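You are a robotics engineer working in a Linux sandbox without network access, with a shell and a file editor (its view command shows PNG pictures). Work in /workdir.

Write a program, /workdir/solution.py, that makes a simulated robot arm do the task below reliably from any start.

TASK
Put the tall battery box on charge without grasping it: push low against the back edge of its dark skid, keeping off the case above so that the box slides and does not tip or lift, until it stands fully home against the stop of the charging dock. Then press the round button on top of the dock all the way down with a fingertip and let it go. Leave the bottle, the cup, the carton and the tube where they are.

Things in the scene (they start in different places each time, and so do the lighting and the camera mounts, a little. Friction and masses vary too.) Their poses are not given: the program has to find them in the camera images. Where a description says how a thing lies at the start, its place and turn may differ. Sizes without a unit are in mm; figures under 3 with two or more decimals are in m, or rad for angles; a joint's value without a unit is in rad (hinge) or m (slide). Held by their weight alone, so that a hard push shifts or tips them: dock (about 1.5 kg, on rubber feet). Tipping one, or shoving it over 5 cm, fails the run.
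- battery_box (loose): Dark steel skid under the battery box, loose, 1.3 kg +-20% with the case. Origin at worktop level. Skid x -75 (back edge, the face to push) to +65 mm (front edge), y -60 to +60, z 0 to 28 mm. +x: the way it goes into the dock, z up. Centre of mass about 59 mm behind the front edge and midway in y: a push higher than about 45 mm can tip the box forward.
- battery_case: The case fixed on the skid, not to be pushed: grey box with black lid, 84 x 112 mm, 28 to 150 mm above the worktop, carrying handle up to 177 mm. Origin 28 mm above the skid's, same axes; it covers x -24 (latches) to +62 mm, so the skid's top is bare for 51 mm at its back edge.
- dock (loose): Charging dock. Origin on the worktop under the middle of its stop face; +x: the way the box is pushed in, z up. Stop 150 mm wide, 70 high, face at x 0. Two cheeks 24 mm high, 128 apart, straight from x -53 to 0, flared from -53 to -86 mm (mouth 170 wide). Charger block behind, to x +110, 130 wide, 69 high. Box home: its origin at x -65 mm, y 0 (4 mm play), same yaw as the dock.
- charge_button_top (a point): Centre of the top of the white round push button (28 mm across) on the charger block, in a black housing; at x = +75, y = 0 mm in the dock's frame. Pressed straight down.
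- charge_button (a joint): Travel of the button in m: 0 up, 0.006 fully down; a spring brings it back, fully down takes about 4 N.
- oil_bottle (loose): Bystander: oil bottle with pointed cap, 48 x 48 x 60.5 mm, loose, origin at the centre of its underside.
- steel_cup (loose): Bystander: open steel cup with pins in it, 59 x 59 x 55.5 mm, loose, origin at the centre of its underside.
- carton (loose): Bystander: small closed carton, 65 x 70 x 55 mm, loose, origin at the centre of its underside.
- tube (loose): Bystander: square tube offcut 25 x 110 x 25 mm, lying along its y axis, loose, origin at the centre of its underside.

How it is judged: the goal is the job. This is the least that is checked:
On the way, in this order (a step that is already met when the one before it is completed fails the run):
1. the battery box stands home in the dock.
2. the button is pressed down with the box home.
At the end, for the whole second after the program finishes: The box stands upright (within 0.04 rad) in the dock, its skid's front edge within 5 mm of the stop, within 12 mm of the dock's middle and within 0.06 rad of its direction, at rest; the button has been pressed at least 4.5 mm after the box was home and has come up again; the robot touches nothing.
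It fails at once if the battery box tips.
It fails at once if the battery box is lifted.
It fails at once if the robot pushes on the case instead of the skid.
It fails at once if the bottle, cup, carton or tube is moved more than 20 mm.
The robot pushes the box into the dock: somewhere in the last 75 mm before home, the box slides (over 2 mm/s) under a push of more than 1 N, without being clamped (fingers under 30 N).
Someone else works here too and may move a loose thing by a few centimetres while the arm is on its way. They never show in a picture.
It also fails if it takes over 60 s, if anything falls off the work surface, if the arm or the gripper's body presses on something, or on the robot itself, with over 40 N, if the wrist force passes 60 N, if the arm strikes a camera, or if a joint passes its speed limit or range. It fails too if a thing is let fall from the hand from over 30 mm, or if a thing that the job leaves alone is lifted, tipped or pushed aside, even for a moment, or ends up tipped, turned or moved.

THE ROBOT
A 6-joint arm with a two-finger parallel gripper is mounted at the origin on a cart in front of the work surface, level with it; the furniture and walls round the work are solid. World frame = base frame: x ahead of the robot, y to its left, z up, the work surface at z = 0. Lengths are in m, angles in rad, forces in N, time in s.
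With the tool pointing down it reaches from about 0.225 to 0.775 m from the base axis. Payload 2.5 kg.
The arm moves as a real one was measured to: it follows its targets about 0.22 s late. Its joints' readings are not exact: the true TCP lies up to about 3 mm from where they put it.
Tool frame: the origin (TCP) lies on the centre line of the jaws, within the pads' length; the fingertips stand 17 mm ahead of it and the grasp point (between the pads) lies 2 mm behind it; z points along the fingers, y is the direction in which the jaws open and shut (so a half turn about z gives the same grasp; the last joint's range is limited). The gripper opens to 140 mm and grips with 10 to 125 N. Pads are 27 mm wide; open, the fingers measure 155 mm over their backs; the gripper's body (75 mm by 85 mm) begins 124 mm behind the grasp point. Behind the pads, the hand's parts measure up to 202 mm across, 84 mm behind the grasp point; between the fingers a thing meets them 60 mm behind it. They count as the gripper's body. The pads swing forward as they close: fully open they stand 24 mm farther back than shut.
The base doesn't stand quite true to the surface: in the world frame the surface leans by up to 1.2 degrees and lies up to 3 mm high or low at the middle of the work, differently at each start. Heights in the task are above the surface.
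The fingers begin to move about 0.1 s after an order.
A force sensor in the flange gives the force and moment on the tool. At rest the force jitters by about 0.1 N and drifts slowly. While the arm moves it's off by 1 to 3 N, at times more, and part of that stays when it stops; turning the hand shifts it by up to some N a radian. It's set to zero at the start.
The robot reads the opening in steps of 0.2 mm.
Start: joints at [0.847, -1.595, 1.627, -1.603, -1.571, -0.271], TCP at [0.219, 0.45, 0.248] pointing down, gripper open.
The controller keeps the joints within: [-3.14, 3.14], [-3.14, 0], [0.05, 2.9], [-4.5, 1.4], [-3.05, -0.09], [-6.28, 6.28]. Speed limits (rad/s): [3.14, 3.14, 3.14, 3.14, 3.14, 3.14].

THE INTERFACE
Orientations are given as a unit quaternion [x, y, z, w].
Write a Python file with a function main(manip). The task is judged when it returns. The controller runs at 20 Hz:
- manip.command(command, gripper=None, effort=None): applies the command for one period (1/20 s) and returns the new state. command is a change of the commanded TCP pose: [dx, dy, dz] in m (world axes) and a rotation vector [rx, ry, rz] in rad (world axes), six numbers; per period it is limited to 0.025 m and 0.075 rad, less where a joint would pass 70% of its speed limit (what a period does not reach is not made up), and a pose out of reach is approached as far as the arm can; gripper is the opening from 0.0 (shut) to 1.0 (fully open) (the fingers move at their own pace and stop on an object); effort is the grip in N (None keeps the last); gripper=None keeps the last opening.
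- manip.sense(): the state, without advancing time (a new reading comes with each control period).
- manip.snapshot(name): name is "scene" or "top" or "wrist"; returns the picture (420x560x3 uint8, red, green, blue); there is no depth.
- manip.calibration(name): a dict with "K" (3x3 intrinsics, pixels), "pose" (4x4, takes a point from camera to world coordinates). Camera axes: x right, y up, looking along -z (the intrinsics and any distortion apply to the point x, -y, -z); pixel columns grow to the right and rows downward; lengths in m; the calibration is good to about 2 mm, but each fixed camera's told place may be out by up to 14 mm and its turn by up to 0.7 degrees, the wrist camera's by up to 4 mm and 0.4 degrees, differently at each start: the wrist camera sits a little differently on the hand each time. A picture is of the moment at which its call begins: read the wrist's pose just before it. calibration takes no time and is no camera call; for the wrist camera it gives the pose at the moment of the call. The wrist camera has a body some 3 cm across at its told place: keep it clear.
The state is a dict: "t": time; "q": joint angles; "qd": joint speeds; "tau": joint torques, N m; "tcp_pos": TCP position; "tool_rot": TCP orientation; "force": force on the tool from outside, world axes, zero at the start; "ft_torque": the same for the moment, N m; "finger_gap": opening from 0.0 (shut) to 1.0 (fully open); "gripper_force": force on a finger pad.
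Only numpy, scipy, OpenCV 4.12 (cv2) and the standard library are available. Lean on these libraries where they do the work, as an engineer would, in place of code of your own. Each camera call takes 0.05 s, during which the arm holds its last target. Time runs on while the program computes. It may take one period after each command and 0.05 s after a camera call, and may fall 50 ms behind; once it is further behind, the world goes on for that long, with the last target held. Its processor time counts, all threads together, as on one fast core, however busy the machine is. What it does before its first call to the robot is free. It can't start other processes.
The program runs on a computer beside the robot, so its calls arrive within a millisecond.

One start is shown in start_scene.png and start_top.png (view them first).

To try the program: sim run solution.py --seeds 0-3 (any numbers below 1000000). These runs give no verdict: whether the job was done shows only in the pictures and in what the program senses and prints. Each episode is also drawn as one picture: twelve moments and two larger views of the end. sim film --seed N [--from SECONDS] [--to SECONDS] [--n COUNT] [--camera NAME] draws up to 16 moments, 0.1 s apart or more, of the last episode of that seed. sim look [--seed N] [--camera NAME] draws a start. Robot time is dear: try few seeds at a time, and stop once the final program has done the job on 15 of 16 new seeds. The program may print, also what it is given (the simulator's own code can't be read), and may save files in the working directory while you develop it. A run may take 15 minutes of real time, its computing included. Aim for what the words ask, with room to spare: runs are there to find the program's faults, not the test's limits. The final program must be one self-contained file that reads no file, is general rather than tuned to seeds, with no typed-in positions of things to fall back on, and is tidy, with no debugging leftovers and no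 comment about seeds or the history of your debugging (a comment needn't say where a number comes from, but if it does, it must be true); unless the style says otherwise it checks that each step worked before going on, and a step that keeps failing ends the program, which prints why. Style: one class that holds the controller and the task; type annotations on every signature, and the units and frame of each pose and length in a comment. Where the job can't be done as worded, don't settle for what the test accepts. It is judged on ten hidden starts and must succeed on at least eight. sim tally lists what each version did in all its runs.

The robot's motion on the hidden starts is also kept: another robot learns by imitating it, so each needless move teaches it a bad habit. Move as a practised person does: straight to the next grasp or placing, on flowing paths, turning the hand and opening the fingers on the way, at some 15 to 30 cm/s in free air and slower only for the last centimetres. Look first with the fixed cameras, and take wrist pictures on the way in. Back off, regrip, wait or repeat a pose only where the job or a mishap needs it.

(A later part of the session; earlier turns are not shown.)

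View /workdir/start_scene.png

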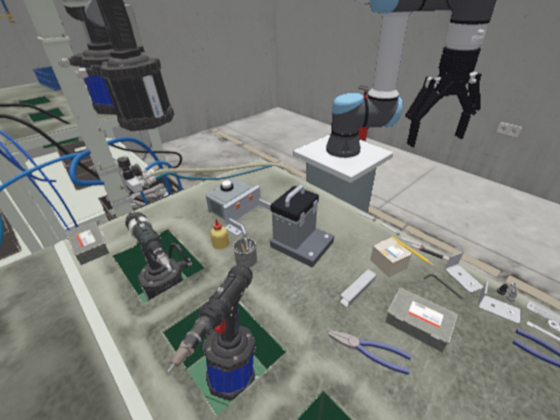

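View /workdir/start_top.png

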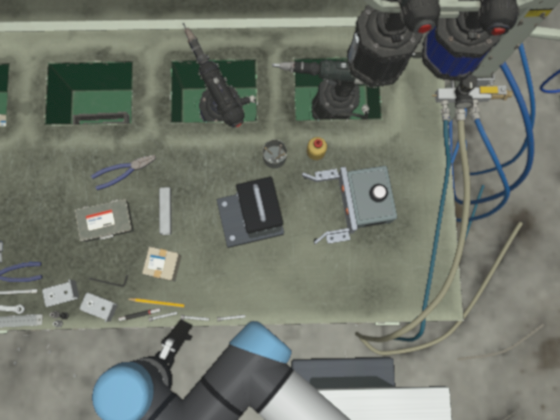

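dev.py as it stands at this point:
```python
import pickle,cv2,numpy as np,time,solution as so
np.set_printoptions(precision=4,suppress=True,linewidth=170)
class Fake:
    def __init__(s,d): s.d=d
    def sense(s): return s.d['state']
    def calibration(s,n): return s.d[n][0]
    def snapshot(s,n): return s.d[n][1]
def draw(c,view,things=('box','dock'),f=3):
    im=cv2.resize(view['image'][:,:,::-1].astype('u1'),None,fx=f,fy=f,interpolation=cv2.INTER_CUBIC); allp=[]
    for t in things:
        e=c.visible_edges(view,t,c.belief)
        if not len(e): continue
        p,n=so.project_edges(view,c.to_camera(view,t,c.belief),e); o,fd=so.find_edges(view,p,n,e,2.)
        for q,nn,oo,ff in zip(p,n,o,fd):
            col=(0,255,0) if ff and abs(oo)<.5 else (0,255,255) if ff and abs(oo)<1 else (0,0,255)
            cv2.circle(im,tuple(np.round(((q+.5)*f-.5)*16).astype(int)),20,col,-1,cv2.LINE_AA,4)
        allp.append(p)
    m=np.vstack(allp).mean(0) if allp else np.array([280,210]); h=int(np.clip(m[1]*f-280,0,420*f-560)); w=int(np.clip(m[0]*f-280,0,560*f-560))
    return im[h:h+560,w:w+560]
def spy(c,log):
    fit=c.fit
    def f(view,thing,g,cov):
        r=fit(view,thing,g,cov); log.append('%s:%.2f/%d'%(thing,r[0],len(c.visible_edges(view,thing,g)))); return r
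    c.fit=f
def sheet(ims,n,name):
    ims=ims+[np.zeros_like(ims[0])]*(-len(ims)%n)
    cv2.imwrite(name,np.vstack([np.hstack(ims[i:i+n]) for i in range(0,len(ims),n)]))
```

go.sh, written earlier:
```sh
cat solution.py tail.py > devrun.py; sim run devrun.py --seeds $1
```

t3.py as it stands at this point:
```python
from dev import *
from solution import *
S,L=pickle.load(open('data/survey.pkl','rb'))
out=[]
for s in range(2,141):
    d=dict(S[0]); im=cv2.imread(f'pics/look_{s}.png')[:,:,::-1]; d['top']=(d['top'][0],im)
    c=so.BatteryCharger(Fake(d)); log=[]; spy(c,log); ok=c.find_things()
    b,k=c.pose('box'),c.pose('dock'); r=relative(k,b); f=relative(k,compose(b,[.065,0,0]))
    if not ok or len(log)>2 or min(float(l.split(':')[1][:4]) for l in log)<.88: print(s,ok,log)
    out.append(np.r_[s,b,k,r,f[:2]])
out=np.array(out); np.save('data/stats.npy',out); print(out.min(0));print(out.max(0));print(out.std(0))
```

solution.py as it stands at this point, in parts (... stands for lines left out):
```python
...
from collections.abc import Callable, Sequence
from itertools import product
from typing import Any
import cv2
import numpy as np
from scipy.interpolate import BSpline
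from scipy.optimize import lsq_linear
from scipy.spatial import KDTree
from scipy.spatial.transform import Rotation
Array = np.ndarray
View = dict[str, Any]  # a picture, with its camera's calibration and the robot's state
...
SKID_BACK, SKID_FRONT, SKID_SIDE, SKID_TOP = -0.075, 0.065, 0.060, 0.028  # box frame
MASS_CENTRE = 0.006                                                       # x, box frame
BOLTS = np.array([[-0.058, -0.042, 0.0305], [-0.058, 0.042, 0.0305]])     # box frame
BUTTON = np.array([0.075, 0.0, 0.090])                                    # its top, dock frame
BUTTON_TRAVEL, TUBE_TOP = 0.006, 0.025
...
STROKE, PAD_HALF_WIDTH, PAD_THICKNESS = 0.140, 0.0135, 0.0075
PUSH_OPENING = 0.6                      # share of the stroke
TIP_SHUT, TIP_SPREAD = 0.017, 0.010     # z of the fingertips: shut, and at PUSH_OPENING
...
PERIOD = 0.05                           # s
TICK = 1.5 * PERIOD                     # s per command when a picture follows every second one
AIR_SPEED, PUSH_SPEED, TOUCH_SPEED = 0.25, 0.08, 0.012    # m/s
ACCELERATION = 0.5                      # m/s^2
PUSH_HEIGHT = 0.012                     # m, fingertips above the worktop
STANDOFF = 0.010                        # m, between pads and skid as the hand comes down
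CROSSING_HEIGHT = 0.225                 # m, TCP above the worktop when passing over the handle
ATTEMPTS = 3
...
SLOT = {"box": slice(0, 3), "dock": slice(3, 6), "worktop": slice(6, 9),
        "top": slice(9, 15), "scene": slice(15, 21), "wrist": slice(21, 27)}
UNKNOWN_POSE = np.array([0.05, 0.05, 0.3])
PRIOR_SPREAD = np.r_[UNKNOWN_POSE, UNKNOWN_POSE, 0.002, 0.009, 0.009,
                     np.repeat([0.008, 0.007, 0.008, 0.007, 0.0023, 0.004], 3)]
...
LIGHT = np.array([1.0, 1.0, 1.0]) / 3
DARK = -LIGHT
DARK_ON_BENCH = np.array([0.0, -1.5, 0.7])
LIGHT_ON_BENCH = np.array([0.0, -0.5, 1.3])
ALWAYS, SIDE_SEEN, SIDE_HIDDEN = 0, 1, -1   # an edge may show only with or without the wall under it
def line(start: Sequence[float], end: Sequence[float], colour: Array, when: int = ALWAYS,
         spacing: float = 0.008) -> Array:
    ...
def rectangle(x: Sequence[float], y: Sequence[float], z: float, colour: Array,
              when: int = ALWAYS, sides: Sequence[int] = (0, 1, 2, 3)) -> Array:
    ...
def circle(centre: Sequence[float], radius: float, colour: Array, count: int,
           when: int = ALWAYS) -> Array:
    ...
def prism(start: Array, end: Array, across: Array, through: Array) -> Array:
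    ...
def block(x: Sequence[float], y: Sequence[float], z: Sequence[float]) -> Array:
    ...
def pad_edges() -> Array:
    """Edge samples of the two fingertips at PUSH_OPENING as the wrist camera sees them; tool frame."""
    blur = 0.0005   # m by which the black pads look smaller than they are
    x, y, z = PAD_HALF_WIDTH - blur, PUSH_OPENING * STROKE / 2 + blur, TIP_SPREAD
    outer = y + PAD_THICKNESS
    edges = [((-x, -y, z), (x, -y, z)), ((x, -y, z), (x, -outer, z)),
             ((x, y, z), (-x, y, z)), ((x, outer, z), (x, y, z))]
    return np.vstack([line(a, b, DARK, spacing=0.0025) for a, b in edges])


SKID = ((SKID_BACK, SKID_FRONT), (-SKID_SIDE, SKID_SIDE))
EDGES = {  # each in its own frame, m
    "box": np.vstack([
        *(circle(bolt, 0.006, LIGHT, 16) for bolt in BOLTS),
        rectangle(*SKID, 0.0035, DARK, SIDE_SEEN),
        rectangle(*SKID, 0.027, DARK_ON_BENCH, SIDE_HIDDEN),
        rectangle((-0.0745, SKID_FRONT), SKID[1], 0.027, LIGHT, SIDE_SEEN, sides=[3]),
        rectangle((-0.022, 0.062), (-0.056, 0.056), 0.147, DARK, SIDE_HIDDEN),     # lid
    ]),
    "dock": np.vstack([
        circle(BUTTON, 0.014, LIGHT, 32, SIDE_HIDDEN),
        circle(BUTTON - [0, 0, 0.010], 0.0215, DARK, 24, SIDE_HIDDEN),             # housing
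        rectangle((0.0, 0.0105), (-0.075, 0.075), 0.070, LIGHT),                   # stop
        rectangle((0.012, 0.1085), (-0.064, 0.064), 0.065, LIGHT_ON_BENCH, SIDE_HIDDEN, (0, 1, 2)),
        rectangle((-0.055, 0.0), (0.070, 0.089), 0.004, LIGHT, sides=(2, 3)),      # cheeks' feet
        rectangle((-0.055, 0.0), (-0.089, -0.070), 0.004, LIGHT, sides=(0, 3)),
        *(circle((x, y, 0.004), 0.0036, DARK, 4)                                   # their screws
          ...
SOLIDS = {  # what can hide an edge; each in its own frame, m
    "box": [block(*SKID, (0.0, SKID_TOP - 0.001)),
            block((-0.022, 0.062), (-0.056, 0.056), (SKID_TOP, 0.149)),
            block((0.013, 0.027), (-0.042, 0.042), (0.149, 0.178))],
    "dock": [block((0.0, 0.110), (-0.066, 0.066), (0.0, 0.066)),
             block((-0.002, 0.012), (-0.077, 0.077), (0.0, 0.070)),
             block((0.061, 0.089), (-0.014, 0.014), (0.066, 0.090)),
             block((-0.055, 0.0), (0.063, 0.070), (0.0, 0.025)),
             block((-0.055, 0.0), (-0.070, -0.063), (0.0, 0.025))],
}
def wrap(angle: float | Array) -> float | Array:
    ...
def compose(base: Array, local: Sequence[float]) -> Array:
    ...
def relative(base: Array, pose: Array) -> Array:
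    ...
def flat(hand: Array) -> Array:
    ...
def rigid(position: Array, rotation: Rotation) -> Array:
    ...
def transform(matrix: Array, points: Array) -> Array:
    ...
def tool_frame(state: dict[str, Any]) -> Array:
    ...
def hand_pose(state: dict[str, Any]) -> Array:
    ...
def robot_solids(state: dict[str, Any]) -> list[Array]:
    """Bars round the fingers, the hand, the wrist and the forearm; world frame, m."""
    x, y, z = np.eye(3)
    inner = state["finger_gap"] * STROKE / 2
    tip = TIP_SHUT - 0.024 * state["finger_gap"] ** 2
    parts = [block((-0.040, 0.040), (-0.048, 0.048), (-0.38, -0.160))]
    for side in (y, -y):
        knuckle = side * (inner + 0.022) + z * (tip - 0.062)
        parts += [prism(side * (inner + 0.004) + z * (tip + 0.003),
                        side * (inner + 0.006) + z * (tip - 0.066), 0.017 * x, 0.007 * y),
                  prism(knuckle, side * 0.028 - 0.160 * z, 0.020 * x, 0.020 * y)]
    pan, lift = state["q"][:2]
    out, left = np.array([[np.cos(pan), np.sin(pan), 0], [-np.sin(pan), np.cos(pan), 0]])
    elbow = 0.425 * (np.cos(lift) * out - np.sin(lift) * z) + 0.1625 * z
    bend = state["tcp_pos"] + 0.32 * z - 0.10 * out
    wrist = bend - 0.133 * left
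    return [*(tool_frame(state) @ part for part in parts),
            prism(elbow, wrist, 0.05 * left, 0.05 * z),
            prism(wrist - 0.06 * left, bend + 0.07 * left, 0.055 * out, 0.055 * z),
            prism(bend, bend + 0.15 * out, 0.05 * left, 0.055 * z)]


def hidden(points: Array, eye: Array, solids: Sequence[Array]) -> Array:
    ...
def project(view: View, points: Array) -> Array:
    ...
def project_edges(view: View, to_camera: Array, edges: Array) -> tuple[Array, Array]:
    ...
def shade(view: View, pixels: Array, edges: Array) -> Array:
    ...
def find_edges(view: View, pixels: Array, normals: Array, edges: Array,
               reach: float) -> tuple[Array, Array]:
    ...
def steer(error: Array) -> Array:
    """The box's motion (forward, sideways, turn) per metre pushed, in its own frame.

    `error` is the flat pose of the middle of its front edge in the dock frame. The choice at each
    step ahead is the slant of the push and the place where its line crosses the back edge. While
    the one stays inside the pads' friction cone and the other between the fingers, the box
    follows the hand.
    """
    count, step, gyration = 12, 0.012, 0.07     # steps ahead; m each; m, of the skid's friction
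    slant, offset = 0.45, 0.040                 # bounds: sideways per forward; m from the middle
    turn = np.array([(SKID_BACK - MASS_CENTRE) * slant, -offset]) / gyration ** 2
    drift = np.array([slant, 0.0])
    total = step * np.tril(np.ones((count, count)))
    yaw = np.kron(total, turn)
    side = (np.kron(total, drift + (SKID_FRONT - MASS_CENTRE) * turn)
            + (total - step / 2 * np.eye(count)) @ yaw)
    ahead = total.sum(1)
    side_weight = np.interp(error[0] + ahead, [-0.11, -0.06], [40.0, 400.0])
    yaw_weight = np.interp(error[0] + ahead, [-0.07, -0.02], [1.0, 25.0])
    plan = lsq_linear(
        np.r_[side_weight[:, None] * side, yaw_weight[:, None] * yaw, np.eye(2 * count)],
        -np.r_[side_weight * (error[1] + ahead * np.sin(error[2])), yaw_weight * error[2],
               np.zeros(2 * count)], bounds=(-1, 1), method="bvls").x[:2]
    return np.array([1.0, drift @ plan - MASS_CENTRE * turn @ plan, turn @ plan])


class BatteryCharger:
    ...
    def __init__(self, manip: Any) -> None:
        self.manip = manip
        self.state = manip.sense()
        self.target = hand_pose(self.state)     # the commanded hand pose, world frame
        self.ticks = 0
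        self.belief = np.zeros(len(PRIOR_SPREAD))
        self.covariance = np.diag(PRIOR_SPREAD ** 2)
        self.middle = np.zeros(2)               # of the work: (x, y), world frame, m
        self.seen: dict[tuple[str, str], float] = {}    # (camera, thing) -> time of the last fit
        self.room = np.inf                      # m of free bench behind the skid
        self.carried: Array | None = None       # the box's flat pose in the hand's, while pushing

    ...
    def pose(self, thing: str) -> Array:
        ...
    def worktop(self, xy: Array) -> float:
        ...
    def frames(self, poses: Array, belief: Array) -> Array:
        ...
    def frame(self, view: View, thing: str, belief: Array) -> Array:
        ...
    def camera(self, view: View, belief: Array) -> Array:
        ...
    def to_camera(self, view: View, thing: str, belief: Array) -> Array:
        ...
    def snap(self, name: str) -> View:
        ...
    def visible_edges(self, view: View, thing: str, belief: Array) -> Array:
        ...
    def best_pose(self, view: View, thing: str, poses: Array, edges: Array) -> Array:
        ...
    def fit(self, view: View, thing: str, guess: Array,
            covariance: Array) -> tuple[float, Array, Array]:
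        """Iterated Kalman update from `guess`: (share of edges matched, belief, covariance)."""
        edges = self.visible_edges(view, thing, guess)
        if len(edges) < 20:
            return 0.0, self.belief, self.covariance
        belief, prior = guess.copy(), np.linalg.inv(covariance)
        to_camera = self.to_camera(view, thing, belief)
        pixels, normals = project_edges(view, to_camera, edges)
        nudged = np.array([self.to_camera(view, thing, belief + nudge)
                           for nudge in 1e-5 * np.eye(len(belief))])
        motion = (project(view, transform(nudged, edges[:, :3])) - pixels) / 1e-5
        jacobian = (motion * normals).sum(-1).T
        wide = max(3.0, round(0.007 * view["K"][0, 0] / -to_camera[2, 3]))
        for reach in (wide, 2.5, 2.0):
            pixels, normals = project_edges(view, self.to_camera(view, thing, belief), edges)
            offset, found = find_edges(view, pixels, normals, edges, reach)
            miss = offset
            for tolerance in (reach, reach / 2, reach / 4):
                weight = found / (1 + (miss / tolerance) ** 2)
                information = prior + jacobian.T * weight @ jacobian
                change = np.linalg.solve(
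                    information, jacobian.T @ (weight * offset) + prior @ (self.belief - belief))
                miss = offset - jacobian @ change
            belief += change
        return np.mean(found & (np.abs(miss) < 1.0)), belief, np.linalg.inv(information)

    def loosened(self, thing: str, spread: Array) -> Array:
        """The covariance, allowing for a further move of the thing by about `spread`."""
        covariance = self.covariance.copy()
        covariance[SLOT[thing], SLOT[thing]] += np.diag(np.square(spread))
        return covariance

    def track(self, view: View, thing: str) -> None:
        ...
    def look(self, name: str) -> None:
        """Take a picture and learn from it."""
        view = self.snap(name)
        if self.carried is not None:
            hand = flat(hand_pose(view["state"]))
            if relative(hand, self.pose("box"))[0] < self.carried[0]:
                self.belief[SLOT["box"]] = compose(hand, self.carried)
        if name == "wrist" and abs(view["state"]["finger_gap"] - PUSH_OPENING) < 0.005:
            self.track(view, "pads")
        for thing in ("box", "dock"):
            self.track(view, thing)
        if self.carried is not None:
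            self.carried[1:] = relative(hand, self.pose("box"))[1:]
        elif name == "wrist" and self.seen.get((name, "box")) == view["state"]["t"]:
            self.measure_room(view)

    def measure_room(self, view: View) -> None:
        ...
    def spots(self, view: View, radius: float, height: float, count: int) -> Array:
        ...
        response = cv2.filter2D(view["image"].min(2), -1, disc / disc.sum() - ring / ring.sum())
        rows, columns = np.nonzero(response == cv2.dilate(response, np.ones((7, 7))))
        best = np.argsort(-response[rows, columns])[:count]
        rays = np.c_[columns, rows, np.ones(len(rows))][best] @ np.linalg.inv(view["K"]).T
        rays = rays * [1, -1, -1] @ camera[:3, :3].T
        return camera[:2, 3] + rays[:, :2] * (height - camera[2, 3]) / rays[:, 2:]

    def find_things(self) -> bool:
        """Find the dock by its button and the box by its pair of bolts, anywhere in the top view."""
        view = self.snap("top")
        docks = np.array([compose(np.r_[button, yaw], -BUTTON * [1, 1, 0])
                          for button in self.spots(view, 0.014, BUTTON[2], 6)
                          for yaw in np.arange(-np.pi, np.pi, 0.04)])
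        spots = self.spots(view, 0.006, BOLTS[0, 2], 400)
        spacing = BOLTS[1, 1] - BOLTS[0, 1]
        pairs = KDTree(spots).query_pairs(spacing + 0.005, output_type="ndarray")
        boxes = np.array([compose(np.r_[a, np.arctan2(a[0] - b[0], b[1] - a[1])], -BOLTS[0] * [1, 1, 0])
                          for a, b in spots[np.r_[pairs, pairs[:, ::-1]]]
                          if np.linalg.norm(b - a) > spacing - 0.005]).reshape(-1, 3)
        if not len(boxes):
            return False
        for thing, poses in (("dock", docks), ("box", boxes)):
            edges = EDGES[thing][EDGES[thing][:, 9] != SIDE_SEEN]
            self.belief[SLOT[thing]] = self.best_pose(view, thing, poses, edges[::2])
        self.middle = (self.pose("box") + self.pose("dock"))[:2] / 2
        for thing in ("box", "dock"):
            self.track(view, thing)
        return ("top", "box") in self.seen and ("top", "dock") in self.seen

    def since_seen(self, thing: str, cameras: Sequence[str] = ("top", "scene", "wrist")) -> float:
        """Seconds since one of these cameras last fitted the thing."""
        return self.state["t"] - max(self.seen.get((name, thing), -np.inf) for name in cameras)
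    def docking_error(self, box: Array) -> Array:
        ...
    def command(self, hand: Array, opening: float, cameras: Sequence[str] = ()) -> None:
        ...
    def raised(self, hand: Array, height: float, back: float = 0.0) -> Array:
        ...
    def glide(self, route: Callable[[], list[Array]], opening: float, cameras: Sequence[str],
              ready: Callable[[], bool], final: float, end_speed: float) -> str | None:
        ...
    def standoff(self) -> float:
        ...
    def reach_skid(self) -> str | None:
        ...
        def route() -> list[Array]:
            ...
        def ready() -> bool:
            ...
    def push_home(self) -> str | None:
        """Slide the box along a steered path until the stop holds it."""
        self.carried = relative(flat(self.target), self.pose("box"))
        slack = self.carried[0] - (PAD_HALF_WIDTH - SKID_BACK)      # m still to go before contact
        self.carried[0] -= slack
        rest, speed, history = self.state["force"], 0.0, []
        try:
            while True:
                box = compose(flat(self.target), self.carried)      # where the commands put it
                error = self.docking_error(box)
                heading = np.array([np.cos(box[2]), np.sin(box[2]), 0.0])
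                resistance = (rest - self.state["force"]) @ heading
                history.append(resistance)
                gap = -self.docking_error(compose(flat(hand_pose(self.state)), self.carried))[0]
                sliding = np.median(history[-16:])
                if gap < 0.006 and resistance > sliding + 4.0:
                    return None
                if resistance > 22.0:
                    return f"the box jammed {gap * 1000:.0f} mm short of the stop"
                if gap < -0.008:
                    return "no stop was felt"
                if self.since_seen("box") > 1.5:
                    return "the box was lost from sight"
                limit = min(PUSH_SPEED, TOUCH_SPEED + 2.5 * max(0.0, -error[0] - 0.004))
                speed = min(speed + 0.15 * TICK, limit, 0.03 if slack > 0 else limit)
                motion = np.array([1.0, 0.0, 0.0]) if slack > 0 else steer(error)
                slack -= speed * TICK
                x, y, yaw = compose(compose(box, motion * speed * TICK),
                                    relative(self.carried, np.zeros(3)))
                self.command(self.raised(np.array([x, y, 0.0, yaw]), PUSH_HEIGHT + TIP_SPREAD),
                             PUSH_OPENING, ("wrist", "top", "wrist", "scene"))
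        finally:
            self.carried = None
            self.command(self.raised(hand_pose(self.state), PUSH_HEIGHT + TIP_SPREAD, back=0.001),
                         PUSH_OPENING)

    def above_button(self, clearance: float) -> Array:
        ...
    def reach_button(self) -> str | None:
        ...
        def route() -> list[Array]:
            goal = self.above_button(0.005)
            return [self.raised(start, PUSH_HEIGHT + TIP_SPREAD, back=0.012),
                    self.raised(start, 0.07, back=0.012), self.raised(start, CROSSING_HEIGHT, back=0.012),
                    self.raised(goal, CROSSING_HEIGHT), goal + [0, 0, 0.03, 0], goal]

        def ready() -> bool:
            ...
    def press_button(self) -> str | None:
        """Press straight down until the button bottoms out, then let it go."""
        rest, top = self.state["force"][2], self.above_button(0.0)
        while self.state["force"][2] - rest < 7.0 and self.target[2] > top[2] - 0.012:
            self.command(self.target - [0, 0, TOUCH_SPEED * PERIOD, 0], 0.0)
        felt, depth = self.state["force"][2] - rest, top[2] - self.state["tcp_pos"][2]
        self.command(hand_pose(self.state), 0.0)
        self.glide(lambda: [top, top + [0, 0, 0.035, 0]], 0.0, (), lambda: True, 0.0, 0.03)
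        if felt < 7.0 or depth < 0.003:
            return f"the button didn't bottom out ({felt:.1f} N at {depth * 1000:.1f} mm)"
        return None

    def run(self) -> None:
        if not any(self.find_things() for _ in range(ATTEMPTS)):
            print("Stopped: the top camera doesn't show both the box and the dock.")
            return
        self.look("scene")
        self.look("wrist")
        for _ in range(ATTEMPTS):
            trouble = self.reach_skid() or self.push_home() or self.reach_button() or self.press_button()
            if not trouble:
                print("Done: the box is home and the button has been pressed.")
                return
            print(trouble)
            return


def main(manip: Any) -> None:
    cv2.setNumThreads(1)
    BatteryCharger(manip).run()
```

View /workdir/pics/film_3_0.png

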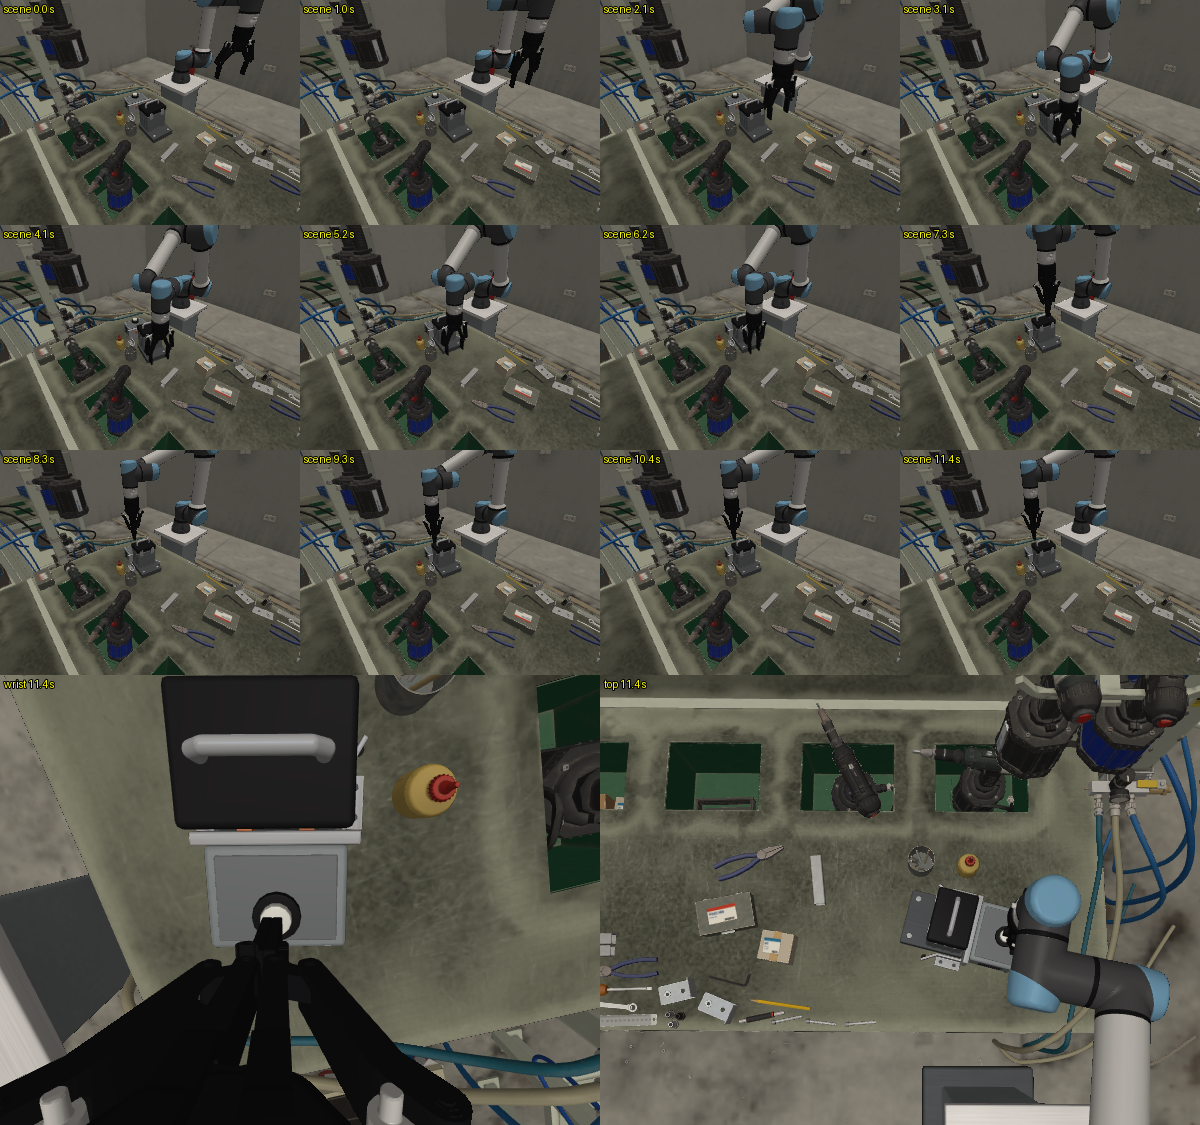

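```bash
cd /workdir; python3 - <<'E'
s=open('solution.py').read()
def rep(a,b):
    global s
    assert s.count(a)==1,a; s=s.replace(a,b)
def between(a,b,new):
    global s
    i=s.index(a); j=s.index(b,i); s=s[:i]+new+s[j:]
rep("[-0.07, -0.02], [1.0, 25.0]","[-0.07, -0.02], [12.0, 25.0]")
between('''        wide = max(3.0''','''    def loosened''','''        scale = view["K"][0, 0] / -transform(to_camera, edges[:, :3])[:, 2]     # pixels per m
        noise = np.maximum(1.0, 0.0008 * scale)     # pixels: the picture's blur or the model's error
        for reach in (max(3.0, round(0.007 * scale.mean())), 2.5, 2.5):
            pixels, normals = project_edges(view, self.to_camera(view, thing, belief), edges)
            offset, found = find_edges(view, pixels, normals, edges, reach)
            miss = offset
            for tolerance in (reach, reach / 2, reach / 4):
                weight = found / noise ** 2 / (1 + (miss / tolerance) ** 2)
                information = prior + jacobian.T * weight @ jacobian
                change = np.linalg.solve(
                    information, jacobian.T @ (weight * offset) + prior @ (self.belief - belief))
                miss = offset - jacobian @ change
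            belief += change
        return np.mean(found & (np.abs(miss) < noise)), belief, np.linalg.inv(information)

''')
between('''        rest, speed, history = self''','''                if gap < -0.008''','''        rest, speed = self.state["force"], 0.0
        try:
            while True:
                box = compose(flat(self.target), self.carried)      # where the commands put it
                error = self.docking_error(box)
                gap = -self.docking_error(compose(flat(hand_pose(self.state)), self.carried))[0]
                resistance = (rest - self.state["force"])[:2] @ [np.cos(box[2]), np.sin(box[2])]
                if slack < -0.008 and gap > 0.006:
                    self.drag.append(resistance)
                extra = resistance - np.median(self.drag[-15:] or [8.0])
                if gap < 0.005 and extra > 4.0:
                    return None
                if extra > 10.0 or resistance > 25.0:
                    return f"the box jammed {gap * 1000:.0f} mm short of the stop"
''')
rep('''        self.carried: Array''','''        self.drag: list[float] = []             # N, felt while the box slid freely
        self.carried: Array''')
between('''        rest, top = self.state["force"][2]''','''def main''','''        rest, top = self.state["force"][2], self.above_button(0.0)
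        touch = -np.inf     # the TCP's z at first contact, world frame, m
        while self.state["force"][2] - rest < 6.5 and self.target[2] > top[2] - 0.014:
            if self.state["gripper_force"] > 0.3:
                touch = max(touch, self.state["tcp_pos"][2])
            speed = 0.004 if self.target[2] < touch - BUTTON_TRAVEL + 0.0005 else 0.015     # m/s
            self.command(self.target - [0, 0, speed * PERIOD, 0], 0.0)
        felt, stroke = self.state["force"][2] - rest, max(0.0, touch - self.state["tcp_pos"][2])
        self.command(hand_pose(self.state), 0.0)
        self.glide(lambda: [top, top + [0, 0, 0.035, 0]], 0.0, (), lambda: True, 0.0, 0.03)
        if felt < 6.5 or stroke < 0.0048:
            return f"the button didn't go all the way down ({felt:.1f} N after {stroke * 1000:.1f} mm)"
        return None

    def attempt(self, name: str, step: Callable[[], str | None]) -> bool:
        """Try a step until it reports no trouble, at most ATTEMPTS times."""
        for _ in range(ATTEMPTS):
            trouble = step()
            if trouble is None:
                return True
            print(f"{name}: {trouble}")
        print(f"Stopped: {name} failed {ATTEMPTS} times.")
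        return False

    def run(self) -> None:
        if (self.attempt("finding", self.find_things)
                and self.attempt("docking", lambda: (
                    self.reach_skid() or self.push_home() or self.reach_button()))
                and self.attempt("pressing", self.press_button)):
            print("Done: the box is home and the button has been pressed and let go.")


''')
rep("def find_things(self) -> bool:","def find_things(self) -> str | None:")
rep('''        if not len(boxes):
            return False
''','''        if not len(boxes):
            return "the top camera doesn't show the box"
''')
rep('''            self.track(view, thing)
        return ("top", "box") in self.seen and ("top", "dock") in self.seen
''','''            self.track(view, thing)
            if ("top", thing) not in self.seen:
                return f"the top camera doesn't show the {thing}"
        self.look("scene")
        self.look("wrist")
        return None
''')
open('solution.py','w').write(s)
E
cat > t5.py <<'E'
from solution import *
np.set_printoptions(precision=1,suppress=True,linewidth=170)
for e in [(-.118,.015,.087),(-.12,-.023,-.175),(-.107,.022,.18),(-.107,.0,-.18),(-.16,.02,.15),(-.13,.05,.1),(-.11,.045,.2)]:
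    p=np.array(e); tr=[]
    while p[0]<0:
        b=compose(p,[-.065,0,0]); b=compose(b,steer(p)*.004); p=compose(b,[.065,0,0]); tr.append(p*1e3)
    tr=np.array(tr); print(e,[ (x,round(np.interp(x,tr[:,0],tr[:,1]),1),round(np.interp(x,tr[:,0],tr[:,2]))) for x in (-86,-70,-53,-30,0)])
E
python3 t5.py | sed 's/np.float64//g'; python3 -c "
import numpy as np; np.set_printoptions(precision=3,suppress=True,linewidth=170)
s=np.load('data/stats.npy'); bx=s[:,1]-.1*np.cos(s[:,3]); print(s[np.argsort(-bx)[:5],:7]); print(s[np.argsort(s[:,5])[:3],:7])"
```

```text
(-0.118, 0.015, 0.087) [(-86, (3.2), -18), (-70, (1.0), -14), (-53, (0.3), -6), (-30, (0.0), -1), (0, (0.0), 0)]
(-0.12, -0.023, -0.175) [(-86, (-8.6), 24), (-70, (-2.7), 30), (-53, (-0.7), 13), (-30, (-0.1), 3), (0, (-0.0), 0)]
(-0.107, 0.022, 0.18) [(-86, (13.8), -4), (-70, (5.7), -32), (-53, (1.5), -19), (-30, (0.3), -4), (0, (0.0), 0)]
(-0.107, 0.0, -0.18) [(-86, (0.1), -45), (-70, (-0.0), -15), (-53, (-0.0), -4), (-30, (-0.0), -1), (0, (-0.0), 0)]
(-0.16, 0.02, 0.15) [(-86, (1.5), -15), (-70, (0.5), -9), (-53, (0.1), -3), (-30, (0.0), -1), (0, (0.0), 0)]
(-0.13, 0.05, 0.1) [(-86, (23.4), -156), (-70, (12.0), -169), (-53, (4.2), -116), (-30, (0.7), -22), (0, (0.1), -2)]
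(-0.11, 0.045, 0.2) [(-86, (34.7), -109), (-70, (24.3), -127), (-53, (12.9), -140), (-30, (3.5), -68), (0, (0.3), -7)]
[[ 93.      0.667   0.331  -1.811   0.646   0.111  -1.629]
 [ 66.      0.634   0.246  -1.866   0.61    0.072  -1.699]
 [132.      0.641   0.321  -1.743   0.586   0.108  -1.77 ]
 [ 12.      0.62    0.33   -1.962   0.556   0.123  -1.822]
 [ 14.      0.625   0.39   -1.862   0.592   0.171  -1.678]]
[[ 41.      0.566   0.201  -1.774   0.537  -0.001  -1.714]
 [140.      0.574   0.174  -1.913   0.542   0.002  -1.817]
 [ 40.      0.593   0.197  -1.757   0.57    0.004  -1.659]]
```

```bash
cd /workdir; cat > touch.py <<'E'

_rs=BatteryCharger.reach_skid
def _touch(self):
    r=_rs(self); t0=self.target.copy()
    for i in range(6): self.command(self.target,PUSH_OPENING)
    while self.state['gripper_force']<0.4 and self.target[2]>t0[2]-.02: self.command(self.target-[0,0,.0004,0],PUSH_OPENING)
    print('tip est height at touch mm',1e3*(self.state['tcp_pos'][2]-TIP_SPREAD-self.worktop(self.target[:2])))
    for i in range(8): self.command(t0,PUSH_OPENING)
    return r
BatteryCharger.reach_skid=_touch
E
cat solution.py touch.py tail.py > devrun.py; sim run devrun.py --seeds 1-3
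cat > summ.py <<'E'
from dev import *
from solution import *
import sys,glob
for f in sorted(glob.glob('data/run_*'))[-int(sys.argv[1]):]:
    r=pickle.load(open(f,'rb')); ph=dict(r['phase']); print(f[-9:],'end %.1f'%r['end'],[a[:9] for a,b in r['phase']] if len(r['phase'])!=4 else '')
    P=[p for p in r['pics'] if 'belief' in p]; prev=P[0]['belief']
    for p in P[1:]:
        d=(p['belief']-prev)[:6]; t=p['state']['t']; pushing=ph.get('push_home',99)<t<ph.get('reach_button',99)+.2
        if (np.abs(d[3:5]).max()>.006 or (not pushing and np.abs(d[:2]).max()>.006)): print('   jump t=%.2f %s tcp'%(t,p['name']),p['state']['tcp_pos'],np.round(d*1e3),p.get('fits'))
        prev=p['belief']
    low=[('%.1f'%p['state']['t'],p['name'][0],a[0],m) for p in P for a,m in dict(p.get('fits',[])).items() if 0<m<.8]; print('   low',low,'maxcpu %.3f'%max(p['cpu'] for p in P[2:]))
    C=[c for c in r['cmd'] if c[3] is not None]
    if C:
        E=np.array([relative(b[3:6],compose(compose(flat(hand_pose(st)),car),[.065,0,0])) for st,tg,b,car,room in C])*1e3
        gf=np.array([c[0]['gripper_force'] for c in C])*2; car=np.array([c[3] for c in C])*1e3
        print('   start',E[0].round(),'mouth/throat y',np.interp([-86,-53],E[:,0],E[:,1]).round(1),'stop',E[-1].round(1),'drag med/max %.1f %.1f'%(np.median(gf),gf[E[:,0]<-4].max(initial=0)),'slip y %.1f yaw %.0f'%(abs(car[:,1]).max(),abs(car[:,2]).max()),'room %.0f'%(C[0][4]*1e3))
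    if 'press_button' in ph:
        C=[c for c in r['cmd'] if c[0]['t']>ph['press_button']]; z=np.array([c[0]['tcp_pos'][2] for c in C]); g=np.array([c[0]['gripper_force'] for c in C])
        b=C[0][2]; bt=compose(b[3:6],[.075,0,0]); top=b[6]+b[7:9]@(bt[:2]-P[0]['middle'])+BUTTON[2]+TIP_SHUT
        print('   button: touch-est %.1f stroke %.1f peak %.1f'%((z[g>.3][0]-top)*1e3,(z[g>.3][0]-z.min())*1e3,g.max()*2),'final',(relative(b[3:6],compose(b[:3],[.065,0,0]))*1e3).round(1),'plane',b[6:9]*1e3)
E
python3 summ.py 3
```

```text
seed 1: ran (13.43 s, 0.23 s of it while the program computed)
  peaks (forces smoothed over 0.04 s; joint_speed as a share of its limit): {'wrist_N': 9.87, 'joint_speed': 0.29}
  printed:
    tip est height at touch mm 1.7327931395753065
    docking: the box was lost from sight
    tip est height at touch mm 1.72060790249072
    docking: the box was lost from sight
    tip est height at touch mm 1.7658499924112088
    docking: the box was lost from sight
    Stopped: docking failed 3 times.
    data/run_1799220703315.pkl [('reach_skid', 0.38), ('push_home', 4.88), ('reach_skid', 4.93), ('push_home', 8.48), ('reach_skid', 8.53), ('push_home', 12.08)] 12.13 [-0.1433 -0.0043 -0.0301]
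seed 2: ran (14.03 s, 0.23 s of it while the program computed)
  peaks (forces smoothed over 0.04 s; joint_speed as a share of its limit): {'wrist_N': 10.12, 'joint_speed': 0.18}
  printed:
    tip est height at touch mm 1.4245938812513068
    docking: the box was lost from sight
    tip est height at touch mm 1.7353622080481863
    docking: the box was lost from sight
    tip est height at touch mm 1.8386232175639554
    docking: the box was lost from sight
    Stopped: docking failed 3 times.
    data/run_1799220711588.pkl [('reach_skid', 0.38), ('push_home', 5.48), ('reach_skid', 5.53), ('push_home', 9.08), ('reach_skid', 9.13), ('push_home', 12.68)] 12.73 [-0.1284 -0.005  -0.1562]
seed 3: ran (13.28 s, 0.33 s of it while the program computed)
  peaks (forces smoothed over 0.04 s; joint_speed as a share of its limit): {'wrist_N': 9.15, 'joint_speed': 0.21}
  printed:
    tip est height at touch mm 2.665709962459876
    docking: the box was lost from sight
    tip est height at touch mm 2.9351057926278323
    docking: the box was lost from sight
    tip est height at touch mm 2.9761873694895256
    docking: the box was lost from sight
    Stopped: docking failed 3 times.
    data/run_1799220701977.pkl [('reach_skid', 0.35), ('push_home', 4.9), ('reach_skid', 4.95), ('push_home', 8.35), ('reach_skid', 8.4), ('push_home', 11.8)] 11.85 [-0.1552 -0.0107 -0.1179]
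seed 1 drawn, picture: /workdir/pics/film_6_1.png
seed 2 drawn, picture: /workdir/pics/film_6_2.png
seed 3 drawn, picture: /workdir/pics/film_6_3.png
3 run
01977.pkl end 11.8 ['reach_ski', 'push_home', 'reach_ski', 'push_home', 'reach_ski', 'push_home']
   jump t=0.30 wrist tcp [0.2187 0.4496 0.2482] [2. 7. 5. 2. 7. 2.] [('box', 0.3), ('box', 0.99), ('dock', 0.9)]
   low [('0.9', 'w', 'd', 0.79), ('1.2', 'w', 'd', 0.75)] maxcpu 0.037
03315.pkl end 12.1 ['reach_ski', 'push_home', 'reach_ski', 'push_home', 'reach_ski', 'push_home']
   low [('1.2', 'w', 'd', 0.67)] maxcpu 0.062
11588.pkl end 12.7 ['reach_ski', 'push_home', 'reach_ski', 'push_home', 'reach_ski', 'push_home']
   low [] maxcpu 0.039
```

```bash
cd /workdir; python3 - <<'E'
s=open('solution.py').read()
def rep(a,b):
    global s
    assert s.count(a)==1,a; s=s.replace(a,b)
rep("blur = 0.0005   # m by","blur = 0.0009   # m by")
rep("self.above_button(0.005)","self.above_button(0.007)")
rep("""prism(knuckle, side * 0.028 - 0.160 * z, 0.020 * x, 0.020 * y)]""","""prism(knuckle, side * 0.028 - 0.160 * z, 0.020 * x, 0.020 * y),
                  prism(knuckle + side * 0.022, side * 0.056 - 0.160 * z, 0.016 * x, 0.016 * y)]""")
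open('solution.py','w').write(s)
E
cat > t6.py <<'E'
from dev import *
from solution import *
import glob
r=pickle.load(open(sorted(glob.glob('data/run_*'))[0],'rb')); W=[p for p in r['pics'] if p['name']=='wrist']; ims=[]
for p in [W[0],W[3],W[12],W[-4]]:
    c=so.BatteryCharger(Fake({'state':p['state'],'wrist':(p['cal'],p['im'])})); c.belief=W[-1]['belief']; v=c.snap('wrist'); T=c.camera(v,c.belief)
    U,V=np.meshgrid(np.arange(0,560,2),np.arange(0,420,2)); rays=(np.c_[U.ravel(),V.ravel(),np.ones(U.size)]@np.linalg.inv(v['K']).T)*[1,-1,-1]
    h=hidden(transform(T,rays*.4),T[:3,3],robot_solids(p['state'])).reshape(U.shape)
    im=(255*(p['im'][:,:,::-1]/255.)**.6).astype('u1').copy(); cs,_=cv2.findContours(cv2.resize(h.astype('u1'),(560,420)),cv2.RETR_LIST,1); cv2.drawContours(im,cs,-1,(0,0,255)); ims.append(im)
sheet(ims,2,'a.png')
E
python3 t6.py
```

View /workdir/a.png

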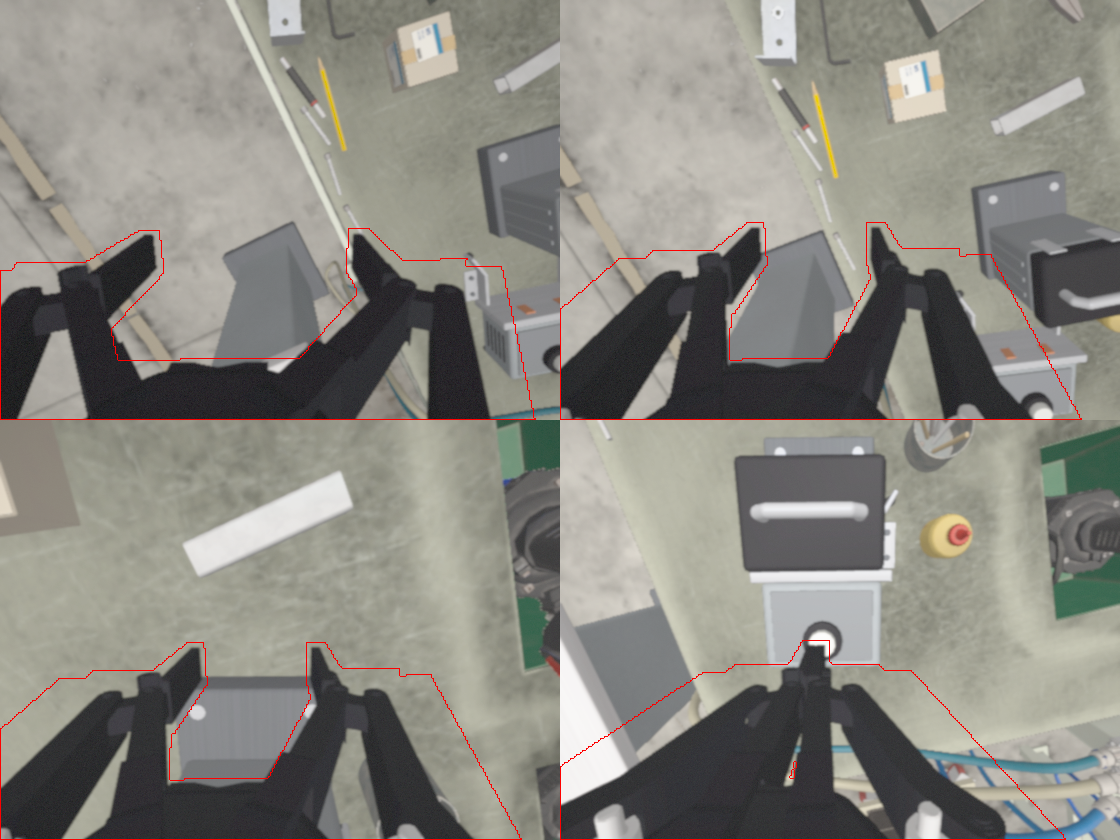

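```bash
cd /workdir; sed -i 's/prism(knuckle + side \* 0.022, side \* 0.056 - 0.160 \* z, 0.016 \* x, 0.016 \* y)/prism(knuckle + side * 0.010 - 0.008 * z, side * 0.050 - 0.160 * z,\n                        0.016 * x, 0.014 * y)/' solution.py; sh go.sh 1,2,3,126,77; python3 summ.py 5
```

```text
seed 1: ran (11.67 s, 0.22 s of it while the program computed)
  peaks (forces smoothed over 0.04 s; joint_speed as a share of its limit): {'wrist_N': 9.47, 'joint_speed': 0.29}
  printed:
    Done: the box is home and the button has been pressed and let go.
    data/run_1799220786857.pkl [('reach_skid', 0.32), ('push_home', 2.67), ('reach_button', 6.02), ('press_button', 8.62)] 10.37 [-0.0011  0.0005  0.0011]
seed 2: ran (12.08 s, 0.18 s of it while the program computed)
  peaks (forces smoothed over 0.04 s; joint_speed as a share of its limit): {'wrist_N': 9.98, 'joint_speed': 0.21}
  printed:
    Done: the box is home and the button has been pressed and let go.
    data/run_1799220803803.pkl [('reach_skid', 0.33), ('push_home', 3.18), ('reach_button', 6.38), ('press_button', 9.03)] 10.78 [ 0.0003 -0.0001  0.0031]
seed 3: ran (12.02 s, 0.28 s of it while the program computed)
  peaks (forces smoothed over 0.04 s; joint_speed as a share of its limit): {'wrist_N': 9.85, 'joint_speed': 0.21}
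  printed:
    Done: the box is home and the button has been pressed and let go.
    data/run_1799220785818.pkl [('reach_skid', 0.28), ('push_home', 2.88), ('reach_button', 6.33), ('press_button', 8.97)] 10.72 [-0.0007 -0.0004  0.0018]
seed 126: ran (11.72 s, 0.12 s of it while the program computed)
  peaks (forces smoothed over 0.04 s; joint_speed as a share of its limit): {'wrist_N': 11.0, 'joint_speed': 0.37}
  printed:
    Done: the box is home and the button has been pressed and let go.
    data/run_1799220805176.pkl [('reach_skid', 0.28), ('push_home', 2.42), ('reach_button', 6.03), ('press_button', 8.68)] 10.43 [-0.0003  0.0011  0.0026]
seed 77: ran (11.55 s, 0.1 s of it while the program computed)
  peaks (forces smoothed over 0.04 s; joint_speed as a share of its limit): {'wrist_N': 11.35, 'joint_speed': 0.21}
  printed:
    Done: the box is home and the button has been pressed and let go.
    data/run_1799220838617.pkl [('reach_skid', 0.25), ('push_home', 2.55), ('reach_button', 5.85), ('press_button', 8.5)] 10.25 [-0.0003  0.0019  0.004 ]
seed 1 drawn, picture: /workdir/pics/film_11_1.png
seed 2 drawn, picture: /workdir/pics/film_11_2.png
seed 3 drawn, picture: /workdir/pics/film_11_3.png
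seed 77 drawn, picture: /workdir/pics/film_11_77.png
seed 126 drawn, picture: /workdir/pics/film_11_126.png
5 run
85818.pkl end 10.7 
   jump t=0.23 wrist tcp [0.2187 0.4496 0.2482] [2. 7. 5. 2. 7. 2.] [('box', 0.3), ('box', 0.99), ('dock', 0.88)]
   low [('0.9', 'w', 'd', 0.79), ('1.2', 'w', 'd', 0.77)] maxcpu 0.158
   start [-165.   -9. -119.] mouth/throat y [-1.1  0. ] stop [ 0.1 -0.3  2.7] drag med/max 2.4 5.4 slip y 0.4 yaw 7 room 59
   button: touch-est 1.3 stroke 5.7 peak 10.1 final [-0.7 -0.4  1.8] plane [-2.5596 18.0877  5.153 ]
86857.pkl end 10.4 
   low [('1.2', 'w', 'd', 0.71), ('1.5', 'w', 'p', 0.58)] maxcpu 0.093
   start [-153.   -4.  -32.] mouth/throat y [-0.6  0.1] stop [ 0.8 -0.3  5.4] drag med/max 3.1 4.2 slip y 0.3 yaw 6 room 59
   button: touch-est 1.3 stroke 5.8 peak 9.1 final [-1.1  0.5  1.1] plane [  1.8619 -16.6809   0.389 ]
03803.pkl end 10.8 
   low [('5.5', 's', 'd', 0.73)] maxcpu 0.031
   start [-138.   -3. -156.] mouth/throat y [-1.2  0.2] stop [ 1.2 -0.1  0.7] drag med/max 2.6 3.0 slip y 0.4 yaw 9 room 59
   button: touch-est 2.7 stroke 6.2 peak 9.9 final [ 0.3 -0.1  3.1] plane [-1.9401  4.1507 16.6965]
05176.pkl end 10.4 
   low [('7.7', 'w', 'd', 0.48)] maxcpu 0.094
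   start [-164.   -1.  161.] mouth/throat y [-0.3  0.7] stop [ 1.8 -0.4  5.8] drag med/max 2.2 2.7 slip y 1.1 yaw 4 room 59
   button: touch-est 1.9 stroke 5.8 peak 10.6 final [-0.3  1.1  2.6] plane [  1.1261   0.2643 -10.7654]
38617.pkl end 10.2 
   jump t=0.20 wrist tcp [0.2187 0.4496 0.2482] [-5. -6.  6. -5. -6.  4.] [('box', 0.99), ('dock', 0.98)]
   low [('7.2', 'w', 'b', 0.72), ('7.5', 'w', 'd', 0.43)] maxcpu 0.104
   start [-154.  -12. -146.] mouth/throat y [-1.2 -0. ] stop [-0.5  0.2  2.4] drag med/max 2.8 3.3 slip y 1.2 yaw 10 room 59
   button: touch-est 2.6 stroke 6.3 peak 11.2 final [-0.3  1.9  4. ] plane [-0.1787 -9.9666 -4.6851]
```

```bash
cd /workdir; sim tally | tail -4; cat > t7.py <<'E'
from dev import *
from solution import *
import glob,sys
ims=[]
for f in sys.argv[1:]:
    r=pickle.load(open(glob.glob('data/run_*'+f+'.pkl')[0],'rb')); t=dict(r['phase'])['push_home']
    W=[p for p in r['pics'] if p['name']=='wrist' and p['state']['t']<t+.3]; print([(round(p['state']['t'],2),round(p['room']*1e3,0)) for p in W])
    ims+=[r['pics'][0]['im'][:,:,::-1]]+[p['im'][:,:,::-1] for p in W[-5:]]
sheet(ims,3,'a.png')
E
python3 t7.py 05176 38617
```

View /workdir/a.png

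```text
version 3, devrun.py: 1 runs, on seeds 0; peak wrist force 21 N, highest fall 0 mm, largest shift of a thing to be left alone 0 mm
version 4, devrun.py: 3 runs, on seeds 1-3; peak wrist force 10 N, highest fall 0 mm, largest shift of a thing to be left alone 0 mm
version 5, devrun.py: 5 runs, on seeds 1-3,77,126; peak wrist force 11 N, highest fall 0 mm, largest shift of a thing to be left alone 0 mm
The program as it stands hasn't run.
[(0.23, np.float64(59.0)), (0.53, np.float64(59.0)), (0.82, np.float64(59.0)), (1.12, np.float64(59.0)), (1.43, np.float64(59.0)), (1.73, np.float64(59.0)), (2.02, np.float64(59.0)), (2.33, np.float64(59.0)), (2.62, np.float64(59.0))]
[(0.2, np.float64(59.0)), (0.5, np.float64(59.0)), (0.8, np.float64(59.0)), (1.1, np.float64(59.0)), (1.4, np.float64(59.0)), (1.7, np.float64(59.0)), (2.0, np.float64(59.0)), (2.3, np.float64(59.0)), (2.6, np.float64(59.0))]
```

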